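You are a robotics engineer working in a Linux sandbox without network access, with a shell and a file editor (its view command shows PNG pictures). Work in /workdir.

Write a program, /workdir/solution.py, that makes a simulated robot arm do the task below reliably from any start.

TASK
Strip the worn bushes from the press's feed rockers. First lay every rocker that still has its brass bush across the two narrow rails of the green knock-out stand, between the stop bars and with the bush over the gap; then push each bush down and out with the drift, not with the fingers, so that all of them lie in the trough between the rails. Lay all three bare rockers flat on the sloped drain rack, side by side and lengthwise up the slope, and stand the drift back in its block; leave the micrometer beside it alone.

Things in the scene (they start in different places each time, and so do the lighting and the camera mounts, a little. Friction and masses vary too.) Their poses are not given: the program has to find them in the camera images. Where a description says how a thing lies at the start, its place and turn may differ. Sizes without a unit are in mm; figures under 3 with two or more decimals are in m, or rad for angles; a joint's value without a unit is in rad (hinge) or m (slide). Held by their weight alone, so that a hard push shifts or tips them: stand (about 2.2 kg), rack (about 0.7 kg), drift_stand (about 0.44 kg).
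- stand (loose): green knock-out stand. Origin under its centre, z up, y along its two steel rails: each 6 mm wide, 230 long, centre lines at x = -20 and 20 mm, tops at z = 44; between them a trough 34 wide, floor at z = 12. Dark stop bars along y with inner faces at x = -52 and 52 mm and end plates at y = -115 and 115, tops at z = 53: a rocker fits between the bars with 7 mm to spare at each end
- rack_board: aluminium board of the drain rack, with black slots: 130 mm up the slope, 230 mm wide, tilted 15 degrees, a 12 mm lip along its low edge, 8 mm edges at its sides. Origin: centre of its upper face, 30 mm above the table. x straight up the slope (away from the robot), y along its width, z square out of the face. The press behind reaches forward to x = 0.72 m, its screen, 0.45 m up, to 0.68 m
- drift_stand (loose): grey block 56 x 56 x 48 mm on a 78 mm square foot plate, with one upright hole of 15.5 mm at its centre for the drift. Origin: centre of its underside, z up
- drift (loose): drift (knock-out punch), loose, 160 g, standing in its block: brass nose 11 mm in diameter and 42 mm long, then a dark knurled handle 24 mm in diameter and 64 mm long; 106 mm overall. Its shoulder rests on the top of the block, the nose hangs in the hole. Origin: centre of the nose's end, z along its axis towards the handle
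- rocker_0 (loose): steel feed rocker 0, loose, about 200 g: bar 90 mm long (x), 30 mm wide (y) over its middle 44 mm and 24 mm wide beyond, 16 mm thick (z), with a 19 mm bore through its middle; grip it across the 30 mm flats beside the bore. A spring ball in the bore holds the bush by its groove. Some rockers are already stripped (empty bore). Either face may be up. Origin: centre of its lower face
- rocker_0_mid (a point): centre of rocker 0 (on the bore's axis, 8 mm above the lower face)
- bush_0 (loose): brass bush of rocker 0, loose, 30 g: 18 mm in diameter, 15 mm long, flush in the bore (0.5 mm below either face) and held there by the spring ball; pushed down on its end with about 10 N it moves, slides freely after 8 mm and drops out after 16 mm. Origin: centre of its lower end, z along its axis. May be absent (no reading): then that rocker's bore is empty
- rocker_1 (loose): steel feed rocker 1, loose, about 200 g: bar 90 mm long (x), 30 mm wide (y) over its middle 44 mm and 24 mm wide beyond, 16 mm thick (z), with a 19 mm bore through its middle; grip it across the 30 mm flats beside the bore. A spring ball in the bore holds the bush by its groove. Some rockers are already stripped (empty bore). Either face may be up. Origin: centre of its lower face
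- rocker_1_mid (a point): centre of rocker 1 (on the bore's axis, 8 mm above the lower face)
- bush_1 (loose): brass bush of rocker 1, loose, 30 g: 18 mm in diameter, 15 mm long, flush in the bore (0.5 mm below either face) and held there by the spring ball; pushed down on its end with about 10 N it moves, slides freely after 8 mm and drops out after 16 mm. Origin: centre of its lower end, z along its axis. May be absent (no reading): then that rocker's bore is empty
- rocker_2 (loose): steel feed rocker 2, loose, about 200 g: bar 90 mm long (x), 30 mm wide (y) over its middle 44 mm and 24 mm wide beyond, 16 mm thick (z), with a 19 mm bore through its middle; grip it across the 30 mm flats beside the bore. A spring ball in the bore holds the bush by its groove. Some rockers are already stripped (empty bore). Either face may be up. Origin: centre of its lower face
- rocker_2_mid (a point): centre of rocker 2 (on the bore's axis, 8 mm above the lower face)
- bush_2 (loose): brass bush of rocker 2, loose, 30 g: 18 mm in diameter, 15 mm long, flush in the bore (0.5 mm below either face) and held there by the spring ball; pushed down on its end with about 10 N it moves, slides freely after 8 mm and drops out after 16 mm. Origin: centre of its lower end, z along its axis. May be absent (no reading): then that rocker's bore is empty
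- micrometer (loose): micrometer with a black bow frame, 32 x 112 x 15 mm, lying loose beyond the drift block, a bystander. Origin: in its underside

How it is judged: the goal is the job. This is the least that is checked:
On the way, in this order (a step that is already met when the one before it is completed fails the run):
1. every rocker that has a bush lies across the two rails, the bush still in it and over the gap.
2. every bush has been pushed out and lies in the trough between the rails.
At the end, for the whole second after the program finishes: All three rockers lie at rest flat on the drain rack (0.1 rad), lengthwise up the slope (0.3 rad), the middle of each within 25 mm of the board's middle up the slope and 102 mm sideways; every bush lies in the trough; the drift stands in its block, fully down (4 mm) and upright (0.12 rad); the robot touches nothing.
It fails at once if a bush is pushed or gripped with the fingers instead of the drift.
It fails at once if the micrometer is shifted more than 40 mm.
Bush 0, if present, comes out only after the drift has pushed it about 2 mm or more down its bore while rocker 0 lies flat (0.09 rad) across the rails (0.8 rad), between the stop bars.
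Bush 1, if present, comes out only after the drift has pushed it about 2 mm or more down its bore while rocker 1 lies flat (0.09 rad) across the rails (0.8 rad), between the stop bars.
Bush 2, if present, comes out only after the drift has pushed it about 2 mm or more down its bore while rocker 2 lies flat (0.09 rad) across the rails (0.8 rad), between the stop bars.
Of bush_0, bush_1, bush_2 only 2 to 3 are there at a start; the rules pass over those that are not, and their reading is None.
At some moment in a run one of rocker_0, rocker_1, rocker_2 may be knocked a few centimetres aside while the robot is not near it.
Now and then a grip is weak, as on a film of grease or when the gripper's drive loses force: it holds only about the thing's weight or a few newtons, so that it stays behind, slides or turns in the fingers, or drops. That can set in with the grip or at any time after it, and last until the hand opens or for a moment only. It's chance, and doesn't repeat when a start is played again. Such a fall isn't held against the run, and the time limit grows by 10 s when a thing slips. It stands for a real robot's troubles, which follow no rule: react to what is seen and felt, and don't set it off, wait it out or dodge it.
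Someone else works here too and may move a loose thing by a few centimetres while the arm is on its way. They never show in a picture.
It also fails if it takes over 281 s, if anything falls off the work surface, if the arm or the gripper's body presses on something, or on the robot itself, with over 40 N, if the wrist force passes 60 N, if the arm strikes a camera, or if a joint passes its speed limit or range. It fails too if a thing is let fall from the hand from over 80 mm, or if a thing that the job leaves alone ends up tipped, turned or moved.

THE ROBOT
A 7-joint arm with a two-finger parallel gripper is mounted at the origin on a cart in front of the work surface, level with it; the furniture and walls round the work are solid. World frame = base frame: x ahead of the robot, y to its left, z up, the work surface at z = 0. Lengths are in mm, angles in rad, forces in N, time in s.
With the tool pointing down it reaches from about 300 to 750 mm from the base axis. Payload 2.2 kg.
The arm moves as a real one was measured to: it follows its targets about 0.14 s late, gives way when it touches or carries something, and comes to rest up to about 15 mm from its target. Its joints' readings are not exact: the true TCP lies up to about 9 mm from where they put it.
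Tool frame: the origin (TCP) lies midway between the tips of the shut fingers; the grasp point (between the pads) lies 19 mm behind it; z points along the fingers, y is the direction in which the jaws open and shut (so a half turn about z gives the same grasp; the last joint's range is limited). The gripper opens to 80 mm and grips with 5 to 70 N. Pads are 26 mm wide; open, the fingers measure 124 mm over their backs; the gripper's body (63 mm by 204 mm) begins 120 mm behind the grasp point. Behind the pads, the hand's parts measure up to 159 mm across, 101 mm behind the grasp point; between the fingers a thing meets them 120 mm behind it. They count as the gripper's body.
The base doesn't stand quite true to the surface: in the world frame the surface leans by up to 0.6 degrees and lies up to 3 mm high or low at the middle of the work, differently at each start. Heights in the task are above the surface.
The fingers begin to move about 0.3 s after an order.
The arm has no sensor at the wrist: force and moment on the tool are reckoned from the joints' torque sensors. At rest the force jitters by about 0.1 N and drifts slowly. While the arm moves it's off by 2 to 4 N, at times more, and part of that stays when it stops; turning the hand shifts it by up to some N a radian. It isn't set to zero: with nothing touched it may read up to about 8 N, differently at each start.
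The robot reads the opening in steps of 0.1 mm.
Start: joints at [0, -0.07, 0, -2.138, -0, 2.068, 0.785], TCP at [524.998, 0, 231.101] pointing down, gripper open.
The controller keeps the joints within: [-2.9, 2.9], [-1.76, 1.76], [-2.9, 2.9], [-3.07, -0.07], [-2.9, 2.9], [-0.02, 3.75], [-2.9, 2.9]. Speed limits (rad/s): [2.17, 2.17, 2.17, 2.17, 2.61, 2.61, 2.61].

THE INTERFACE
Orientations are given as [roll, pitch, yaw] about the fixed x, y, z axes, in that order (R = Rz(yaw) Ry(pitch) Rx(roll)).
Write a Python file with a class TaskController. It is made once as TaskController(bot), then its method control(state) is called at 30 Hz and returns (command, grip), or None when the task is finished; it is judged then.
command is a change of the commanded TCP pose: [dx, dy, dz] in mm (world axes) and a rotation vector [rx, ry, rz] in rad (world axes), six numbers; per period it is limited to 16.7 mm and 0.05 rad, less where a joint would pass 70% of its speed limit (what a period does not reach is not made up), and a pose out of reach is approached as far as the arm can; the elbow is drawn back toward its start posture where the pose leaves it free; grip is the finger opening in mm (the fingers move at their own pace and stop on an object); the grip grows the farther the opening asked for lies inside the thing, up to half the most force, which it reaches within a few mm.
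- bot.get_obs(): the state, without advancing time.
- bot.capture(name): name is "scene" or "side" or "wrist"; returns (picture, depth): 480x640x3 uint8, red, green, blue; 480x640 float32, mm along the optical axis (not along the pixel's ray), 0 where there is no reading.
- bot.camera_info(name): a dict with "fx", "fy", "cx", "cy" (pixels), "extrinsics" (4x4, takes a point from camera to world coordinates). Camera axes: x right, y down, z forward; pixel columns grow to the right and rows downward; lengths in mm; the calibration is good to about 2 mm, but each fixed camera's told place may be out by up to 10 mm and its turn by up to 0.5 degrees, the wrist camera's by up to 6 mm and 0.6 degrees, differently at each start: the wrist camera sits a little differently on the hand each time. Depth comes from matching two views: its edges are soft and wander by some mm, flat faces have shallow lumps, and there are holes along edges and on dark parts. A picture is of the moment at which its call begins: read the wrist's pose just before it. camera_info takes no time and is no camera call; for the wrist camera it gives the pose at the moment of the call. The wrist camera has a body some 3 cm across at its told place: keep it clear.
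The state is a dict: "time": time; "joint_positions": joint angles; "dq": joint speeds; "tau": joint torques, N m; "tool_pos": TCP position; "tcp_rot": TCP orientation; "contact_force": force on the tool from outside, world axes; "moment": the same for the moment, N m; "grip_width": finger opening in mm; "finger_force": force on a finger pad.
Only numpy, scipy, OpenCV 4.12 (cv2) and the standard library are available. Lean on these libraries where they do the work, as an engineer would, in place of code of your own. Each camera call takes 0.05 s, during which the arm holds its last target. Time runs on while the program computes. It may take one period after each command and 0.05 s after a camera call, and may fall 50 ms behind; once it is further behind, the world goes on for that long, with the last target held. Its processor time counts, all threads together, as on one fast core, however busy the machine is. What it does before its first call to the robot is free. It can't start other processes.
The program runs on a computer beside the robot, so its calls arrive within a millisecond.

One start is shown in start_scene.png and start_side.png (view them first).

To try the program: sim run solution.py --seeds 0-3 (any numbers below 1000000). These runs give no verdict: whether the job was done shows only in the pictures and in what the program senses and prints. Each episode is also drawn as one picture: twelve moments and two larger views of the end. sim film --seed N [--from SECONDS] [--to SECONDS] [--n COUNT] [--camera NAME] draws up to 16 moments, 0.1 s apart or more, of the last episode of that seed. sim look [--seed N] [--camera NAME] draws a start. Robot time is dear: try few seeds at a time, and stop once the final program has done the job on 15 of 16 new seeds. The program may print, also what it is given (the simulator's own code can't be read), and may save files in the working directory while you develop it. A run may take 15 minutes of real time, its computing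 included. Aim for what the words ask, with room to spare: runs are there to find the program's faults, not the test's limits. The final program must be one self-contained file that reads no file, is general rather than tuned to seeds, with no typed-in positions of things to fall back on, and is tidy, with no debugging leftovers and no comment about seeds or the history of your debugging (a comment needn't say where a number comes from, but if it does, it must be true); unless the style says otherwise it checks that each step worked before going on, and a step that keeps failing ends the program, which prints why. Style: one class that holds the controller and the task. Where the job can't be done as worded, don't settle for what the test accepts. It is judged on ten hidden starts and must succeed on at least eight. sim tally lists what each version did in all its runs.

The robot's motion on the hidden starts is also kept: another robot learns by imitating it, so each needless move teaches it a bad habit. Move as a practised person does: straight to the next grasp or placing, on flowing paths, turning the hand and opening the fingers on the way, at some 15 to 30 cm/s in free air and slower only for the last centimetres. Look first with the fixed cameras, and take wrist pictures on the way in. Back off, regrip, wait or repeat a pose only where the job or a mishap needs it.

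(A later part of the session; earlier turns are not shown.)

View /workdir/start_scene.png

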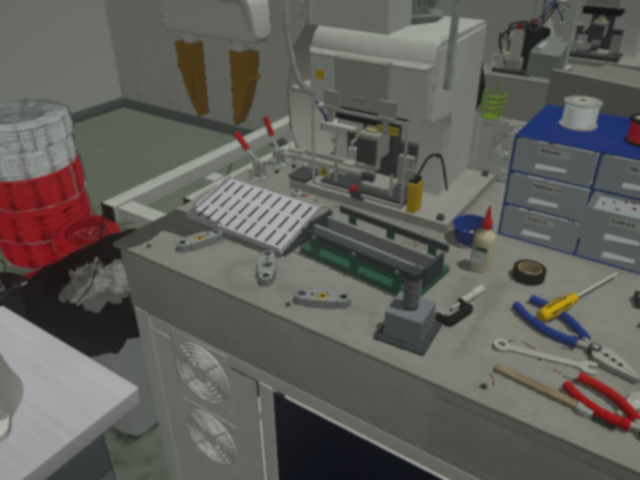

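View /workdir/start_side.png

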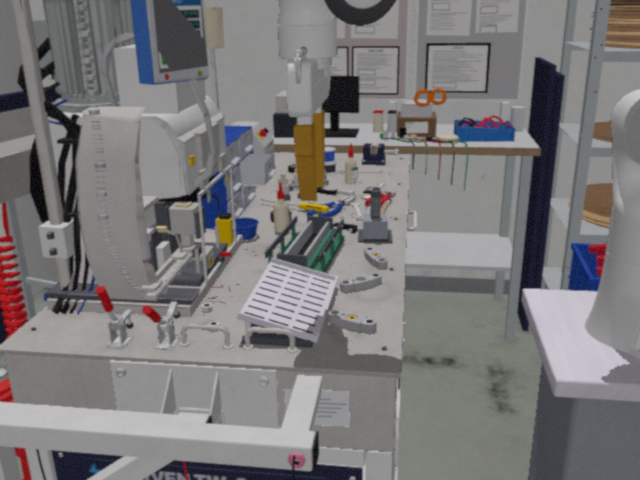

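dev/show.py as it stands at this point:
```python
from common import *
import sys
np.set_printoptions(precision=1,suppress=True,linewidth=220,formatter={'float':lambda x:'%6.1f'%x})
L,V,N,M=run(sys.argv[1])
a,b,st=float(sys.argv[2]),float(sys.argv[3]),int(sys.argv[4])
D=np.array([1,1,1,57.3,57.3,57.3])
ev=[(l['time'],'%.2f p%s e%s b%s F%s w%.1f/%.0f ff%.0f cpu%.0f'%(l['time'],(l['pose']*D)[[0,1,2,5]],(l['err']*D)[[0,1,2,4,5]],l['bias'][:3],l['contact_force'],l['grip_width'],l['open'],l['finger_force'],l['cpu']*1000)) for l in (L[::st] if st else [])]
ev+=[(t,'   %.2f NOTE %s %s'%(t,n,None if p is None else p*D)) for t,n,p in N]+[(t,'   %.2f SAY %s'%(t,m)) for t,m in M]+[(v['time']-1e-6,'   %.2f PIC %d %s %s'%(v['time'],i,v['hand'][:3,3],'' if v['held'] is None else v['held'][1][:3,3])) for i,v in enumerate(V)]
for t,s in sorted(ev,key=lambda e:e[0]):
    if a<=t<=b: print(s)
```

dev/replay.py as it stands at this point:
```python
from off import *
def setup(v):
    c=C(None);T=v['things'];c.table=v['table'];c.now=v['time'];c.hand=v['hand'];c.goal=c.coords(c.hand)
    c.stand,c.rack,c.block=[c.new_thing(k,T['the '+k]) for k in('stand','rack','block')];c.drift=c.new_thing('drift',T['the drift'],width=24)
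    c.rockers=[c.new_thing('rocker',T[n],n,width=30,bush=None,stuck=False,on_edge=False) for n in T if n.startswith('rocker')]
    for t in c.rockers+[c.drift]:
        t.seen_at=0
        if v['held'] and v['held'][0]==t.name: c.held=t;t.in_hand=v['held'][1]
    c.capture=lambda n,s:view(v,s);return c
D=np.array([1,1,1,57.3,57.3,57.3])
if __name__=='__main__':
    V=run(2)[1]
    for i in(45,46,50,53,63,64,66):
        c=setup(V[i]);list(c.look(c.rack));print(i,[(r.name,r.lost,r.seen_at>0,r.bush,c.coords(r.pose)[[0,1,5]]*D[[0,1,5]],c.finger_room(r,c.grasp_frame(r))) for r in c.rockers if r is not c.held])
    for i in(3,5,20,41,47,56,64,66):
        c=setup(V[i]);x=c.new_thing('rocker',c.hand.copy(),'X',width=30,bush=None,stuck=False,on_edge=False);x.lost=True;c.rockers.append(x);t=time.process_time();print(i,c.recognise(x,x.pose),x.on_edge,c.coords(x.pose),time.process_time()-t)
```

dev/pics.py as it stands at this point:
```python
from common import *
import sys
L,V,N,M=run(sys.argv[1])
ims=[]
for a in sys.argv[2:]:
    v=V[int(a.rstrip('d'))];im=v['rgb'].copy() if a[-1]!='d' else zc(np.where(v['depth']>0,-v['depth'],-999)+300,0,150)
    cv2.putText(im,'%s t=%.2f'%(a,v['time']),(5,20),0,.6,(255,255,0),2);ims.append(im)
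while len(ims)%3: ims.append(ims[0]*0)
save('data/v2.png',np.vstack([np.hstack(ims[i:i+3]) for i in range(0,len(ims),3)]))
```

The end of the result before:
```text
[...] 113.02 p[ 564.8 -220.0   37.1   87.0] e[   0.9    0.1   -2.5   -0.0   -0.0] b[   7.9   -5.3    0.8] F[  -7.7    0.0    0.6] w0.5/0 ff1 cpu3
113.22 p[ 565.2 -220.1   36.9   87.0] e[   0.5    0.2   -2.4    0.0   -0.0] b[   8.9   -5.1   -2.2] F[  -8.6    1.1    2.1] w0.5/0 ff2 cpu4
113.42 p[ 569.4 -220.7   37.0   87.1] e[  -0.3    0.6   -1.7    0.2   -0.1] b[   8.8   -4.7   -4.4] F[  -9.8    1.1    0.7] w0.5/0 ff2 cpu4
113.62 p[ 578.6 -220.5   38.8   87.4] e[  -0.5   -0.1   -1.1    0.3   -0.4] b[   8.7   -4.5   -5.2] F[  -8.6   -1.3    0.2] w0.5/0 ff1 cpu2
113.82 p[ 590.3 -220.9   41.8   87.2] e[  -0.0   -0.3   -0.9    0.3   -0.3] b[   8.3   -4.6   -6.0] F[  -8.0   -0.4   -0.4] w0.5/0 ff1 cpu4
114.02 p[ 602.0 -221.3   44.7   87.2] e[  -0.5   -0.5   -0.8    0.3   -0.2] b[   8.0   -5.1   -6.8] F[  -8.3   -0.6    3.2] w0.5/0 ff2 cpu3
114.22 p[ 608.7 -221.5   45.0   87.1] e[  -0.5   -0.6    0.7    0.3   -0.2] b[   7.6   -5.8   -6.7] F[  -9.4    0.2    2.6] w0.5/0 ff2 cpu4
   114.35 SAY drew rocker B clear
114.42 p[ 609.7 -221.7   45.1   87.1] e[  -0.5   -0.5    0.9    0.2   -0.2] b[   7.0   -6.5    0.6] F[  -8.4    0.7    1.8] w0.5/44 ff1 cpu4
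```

```bash
cd /workdir/dev; python3 show.py 8 46.6 48 2 | cut -c1-170;  python3 show.py 8 54.6 56 3| cut -c1-170; cat > t11.py <<'EOF'
from replay import *
V=run(8)[1]
for i in (31,32,33,36,38,46):
    c=setup(V[i]);w=view(V[i],3)
    print(i,[(r.name,np.round(c.agreement(w,'rocker',r.pose),2)) for r in c.rockers])
    for z in(-59,-64,-68):
        c.drift.in_hand=c.frame(z=z);c.check_load(w);print('   ',z,c.coords(c.drift.in_hand)*D)
# lip height
for i in (72,74):
    c=setup(V[i]);w=view(V[i],1);P=c.find_rack(w,c.rack.pose);p=c.local(P,w.points)
    m=(p[:,1]<-40)&(p[:,1]>-100)
    print([(x,round(float(np.percentile(p[m&(abs(p[:,0]-x)<.5),2],80)),1)) for x in range(-70,-54) if (m&(abs(p[:,0]-x)<.5)).any()])
    m=abs(p[:,0]-20)<30
    print([(y,round(float(np.percentile(p[m&(abs(p[:,1]-y)<.5),2],80)),1)) for y in range(108,122) if (m&(abs(p[:,1]-y)<.5)).any()])
    list(c.look(c.rack));print([(c.relative(c.rack.pose,r.pose)*D,[c.finger_room(r,c.facing_forward(r.pose)@c.frame(z=-d)) for d in (13,7,4)]) for r in c.rockers if c.support(r) is c.rack])
EOF
python3 t11.py; python3 pics.py 8 31 32 32d 36 72 73
```

View /workdir/data/v2.png

```text
46.66 p[ 533.2 -170.4  149.7    0.0] e[  -1.7   -2.6    1.2   -0.4   -0.0] b[  -2.9   -0.9    5.2] F[  -2.4    0.7   -2.1] w21.3/13 ff35 cpu5
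46.73 p[ 539.5 -150.7  149.9    0.0] e[  -1.4   -2.8    0.7   -0.4   -0.0] b[  -2.9   -1.0    5.3] F[   0.1    0.7   -2.4] w21.3/13 ff35 cpu6
46.79 p[ 544.7 -131.1  150.1   -0.0] e[  -0.3   -3.1    0.2   -0.3    0.0] b[  -2.9   -1.1    5.3] F[  -1.4    2.3   -1.8] w21.3/13 ff35 cpu7
46.86 p[ 549.2 -111.9  150.3   -0.1] e[   1.5   -3.6   -0.2   -0.3    0.1] b[  -2.9   -1.2    5.3] F[   0.1   -0.2   -2.0] w21.3/13 ff35 cpu9
46.92 p[ 553.2  -93.7  150.6   -0.1] e[   3.6   -3.6   -0.7   -0.2    0.1] b[  -2.8   -1.3    5.3] F[  -1.2    3.1   -2.2] w21.3/13 ff35 cpu6
46.99 p[ 558.1  -76.7  150.9   -0.0] e[   4.5   -3.1   -1.3   -0.1    0.0] b[  -2.6   -1.4    5.2] F[  -1.7    0.4   -1.0] w21.3/13 ff35 cpu6
   47.06 PIC 31 [ 564.2  -60.1  151.1] [  -0.8    0.0  -63.5]
   47.06 NOTE the stand [ 599.8  -19.6    4.0   -0.1    0.2   -1.4]
   47.06 NOTE rocker B [ 599.6  -84.2   64.5   -0.1    0.2   -0.9]
47.11 p[ 568.7  -48.2  150.7   -0.0] e[   3.4   -3.0   -1.4    0.1    0.0] b[  -2.5   -1.6    5.2] F[   1.5    3.0   -2.3] w21.3/13 ff35 cpu79
47.17 p[ 573.7  -34.5  149.6    0.0] e[   3.5   -1.6   -0.5    0.2   -0.0] b[  -2.3   -1.7    5.1] F[  -1.2    2.1   -1.5] w21.3/13 ff35 cpu65
47.24 p[ 577.9  -21.5  148.7   -0.1] e[   3.9   -0.7    0.2    0.0    0.1] b[  -2.1   -1.7    5.1] F[   0.4    1.5   -0.9] w21.3/13 ff35 cpu29
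47.31 p[ 582.5   -7.9  148.8   -0.1] e[   3.7   -1.3   -0.0   -0.1    0.1] b[  -1.8   -1.8    5.1] F[  -0.6    1.6   -0.9] w21.3/13 ff35 cpu6
47.38 p[ 587.2    5.2  149.1   -0.0] e[   2.6   -2.7   -0.5    0.0    0.0] b[  -1.5   -2.0    5.1] F[  -0.0    3.3   -1.5] w21.3/13 ff35 cpu10
47.44 p[ 590.5   15.9  148.9    0.0] e[   2.2   -3.1   -0.4    0.1   -0.0] b[  -1.2   -2.4    5.0] F[   0.6    2.7   -0.6] w21.3/13 ff35 cpu6
47.51 p[ 592.3   24.0  148.3    0.0] e[   2.9   -2.2    0.1    0.0   -0.0] b[  -0.7   -2.8    5.0] F[  -1.7    2.4   -1.5] w21.3/13 ff35 cpu6
47.58 p[ 594.2   30.6  147.7   -0.0] e[   3.1   -1.2    0.6   -0.0    0.0] b[  -0.1   -3.1    5.1] F[  -1.2    1.1   -1.0] w21.3/13 ff35 cpu6
   47.61 PIC 32 [ 595.5   33.6  147.2] [   1.2    0.0  -59.2]
   47.61 NOTE the stand [ 601.2  -19.4    4.5   -0.1    0.1   -1.4]
   47.61 NOTE rocker B [ 600.4  -83.6   64.7   -0.1    0.1   -0.9]
47.69 p[ 598.0   40.3  145.0   -0.0] e[   2.3   -1.4    0.8   -0.1    0.0] b[   0.5   -3.5    5.3] F[   1.3    1.2   -0.4] w21.3/13 ff35 cpu39
47.76 p[ 598.5   43.7  142.3   -0.0] e[   3.0   -1.5    0.3   -0.2    0.0] b[   1.4   -3.9    5.5] F[  -0.7    3.0   -1.1] w21.3/13 ff35 cpu79
47.83 p[ 598.3   44.8  139.0    0.0] e[   3.8   -0.6   -0.1   -0.4   -0.0] b[   2.7   -4.3    5.4] F[  -0.3    4.2   -1.5] w21.3/13 ff35 cpu6
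47.89 p[ 599.1   44.0  136.0   -0.0] e[   3.1    0.5   -0.5   -0.4    0.0] b[   4.2   -4.2    5.3] F[  -0.7    0.2   -0.0] w21.3/13 ff35 cpu6
47.96 p[ 600.2   43.2  133.8   -0.1] e[   2.1    1.3   -0.5   -0.3    0.1] b[   5.1   -3.7    5.1] F[   0.3    1.0   -0.0] w21.3/13 ff35 cpu6
54.66 p[ 439.0 -456.0  114.4    0.2] e[   0.8   -1.0   -1.5    0.2   -0.2] b[  -3.4   -1.0    9.3] F[   0.1    1.7   -0.9] w21.3/13 ff35 cpu2
54.76 p[ 438.5 -455.5  110.2    0.2] e[   1.3   -1.6   -2.6    0.2   -0.2] b[  -2.9   -1.6    8.4] F[  -0.3    1.1    0.2] w21.3/13 ff35 cpu2
54.86 p[ 438.3 -455.3  103.6    0.2] e[   1.5   -1.8   -2.0    0.1   -0.2] b[  -2.4   -2.2    7.6] F[  -0.9    2.1   -0.9] w21.3/13 ff35 cpu3
54.96 p[ 438.9 -455.9   96.1    0.2] e[   0.9   -1.1   -1.1    0.1   -0.2] b[  -2.0   -2.8    7.1] F[   0.8    2.7   -0.0] w21.3/13 ff35 cpu5
55.06 p[ 439.1 -456.3   89.1    0.2] e[   0.7   -0.7   -0.7    0.1   -0.2] b[  -1.7   -3.1    6.8] F[  -1.8    1.6   -0.5] w21.3/13 ff35 cpu5
55.16 p[ 439.0 -456.3   83.1    0.1] e[   0.8   -0.8   -0.8    0.1   -0.1] b[  -1.3   -3.4    6.4] F[  -0.5    2.1   -2.4] w21.3/13 ff35 cpu3
55.26 p[ 439.2 -456.5   78.2    0.1] e[   0.6   -0.6   -1.1    0.1   -0.1] b[  -1.0   -3.8    5.8] F[   1.1    1.5   -1.5] w21.3/13 ff35 cpu3
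55.36 p[ 439.3 -456.6   73.9    0.1] e[   0.4   -0.4   -0.9    0.0   -0.1] b[  -0.7   -4.1    5.2] F[  -1.3    1.7   -0.8] w21.3/42 ff35 cpu3
55.46 p[ 439.3 -456.6   71.0    0.1] e[   0.5   -0.5   -0.5    0.0   -0.1] b[  -0.4   -4.4    4.8] F[  -1.3    3.0    1.6] w21.3/42 ff35 cpu3
55.56 p[ 439.7 -457.0   71.0    0.1] e[   0.1   -0.1   -1.4    0.1   -0.1] b[  -0.3   -4.5    4.0] F[  -0.4    1.0   -1.5] w21.3/42 ff35 cpu3
55.66 p[ 439.7 -457.0   71.0    0.1] e[   0.1   -0.1   -1.3    0.1   -0.1] b[  -0.2   -4.6    3.2] F[  -0.7    1.3   -0.3] w21.3/42 ff35 cpu4
55.76 p[ 439.8 -457.0   70.9    0.1] e[   0.0   -0.0   -1.3    0.1   -0.1] b[  -0.2   -4.6    2.3] F[  -0.5    1.1   -0.5] w27.6/42 ff0 cpu5
   55.79 PIC 41 [ 439.8 -457.1   71.0] 
   55.79 NOTE the block [ 440.7 -457.3    5.2   -0.4    0.4  -15.0]
   55.79 NOTE the drift [ 441.5 -456.9   11.2   -0.4    0.4  -15.0]
   55.88 SAY the drift stands in its block
55.91 p[ 439.9 -457.1   71.0    0.0] e[  -0.1    0.1   -1.3    0.1   -0.1] b[  -0.2   -4.6    1.7] F[  -1.6    1.0   -0.5] w40.3/44 ff0 cpu2
31 [('rocker A', array([0.99, 0.01, 0.29])), ('rocker B', array([0.99, 0.  , 0.02])), ('rocker C', array([0.98, 0.01, 0.22]))]
    -59 [  1.5    0.   -59.21   0.    -0.38   0.  ]
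    -64 [  1.24   0.   -59.21   0.    -0.2    0.  ]
    -68 [  1.16   0.   -59.2    0.    -0.15   0.  ]
32 [('rocker A', array([0.74, 0.  , 0.23])), ('rocker B', array([0.97, 0.01, 0.08])), ('rocker C', array([0.67, 0.01, 0.25]))]
    -59 [  1.56   0.   -59.16   0.    -0.52   0.  ]
    -64 [  1.65   0.   -59.15   0.    -0.59   0.  ]
    -68 [  1.64   0.   -59.16   0.    -0.58   0.  ]
33 [('rocker A', array([0.66, 0.  , 0.26])), ('rocker B', array([0.99, 0.  , 0.08])), ('rocker C', array([0.54, 0.01, 0.31]))]
    -59 [  1.39   0.   -59.09   0.    -0.52   0.  ]
    -64 [  1.24   0.   -59.09   0.    -0.43   0.  ]
    -68 [  1.09   0.   -59.09   0.    -0.32   0.  ]
36 [('rocker A', array([0.62, 0.  , 0.23])), ('rocker B', array([0.99, 0.  , 0.07])), ('rocker C', array([0.52, 0.  , 0.3 ]))]
    -59 [  1.39   0.   -59.22   0.    -0.43   0.  ]
    -64 [  1.42   0.   -59.21   0.    -0.46   0.  ]
    -68 [  1.22   0.   -59.23   0.    -0.31   0.  ]
38 [('rocker A', array([0., 0., 0.])), ('rocker B', array([0., 0., 0.])), ('rocker C', array([0., 0., 0.]))]
    -59 [  1.52   0.   -59.19   0.    -0.47   0.  ]
    -64 [  1.53   0.   -59.19   0.    -0.49   0.  ]
    -68 [  1.52   0.   -59.19   0.    -0.47   0.  ]
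46 [('rocker A', array([0.97, 0.02, 0.32])), ('rocker B', array([0.98, 0.01, 0.03])), ('rocker C', array([0.95, 0.04, 0.25]))]
    -59 [ -1.41   0.   -63.36   0.    -0.23   0.  ]
    -64 [ -1.52   0.   -63.36   0.    -0.15   0.  ]
    -68 [ -1.82   0.   -63.36   0.     0.05   0.  ]
[(-70, 6.6), (-69, 8.4), (-68, 9.6), (-67, 11.1), (-66, 11.4), (-65, 11.2), (-64, 9.2), (-63, 2.6), (-62, 0.6), (-61, 0.6), (-60, 0.4), (-59, 0.4), (-58, 0.5), (-57, 0.6), (-56, 0.6), (-55, 0.6)]
[(108, 0.5), (109, 0.8), (110, 0.4), (111, 0.6), (112, 0.5), (113, 0.4), (114, 0.6), (115, 0.8), (116, 3.8), (117, 6.5), (118, 6.8), (119, 5.3), (120, 2.6), (121, -0.2)]
[(array([-48.28,  23.73,  15.98,   0.  ,   0.  ,  90.35]), [array([-8.38,   inf]), array([-5.59,   inf]), array([inf, inf])])]
[(-70, -2.5), (-69, -0.5), (-68, 1.6), (-67, 3.6), (-66, 5.6), (-65, 7.0), (-64, 9.5), (-63, 10.6), (-62, 11.9), (-61, 11.4), (-60, 9.6), (-59, 5.4), (-58, 1.2), (-57, 0.8), (-56, 0.7), (-55, 0.8)]
[(108, 0.4), (109, 0.5), (110, 0.5), (111, 0.7), (112, 0.5), (113, 0.4), (114, 0.7), (115, 0.8), (116, 3.2), (117, 6.6), (118, 6.9), (119, 6.2), (120, 3.8), (121, 1.2)]
[(array([-44.08,  32.27,  15.89,   0.  ,   0.  ,  89.54]), [array([-3.89,   inf]), array([-2.6,  inf]), array([inf, inf])])]
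```

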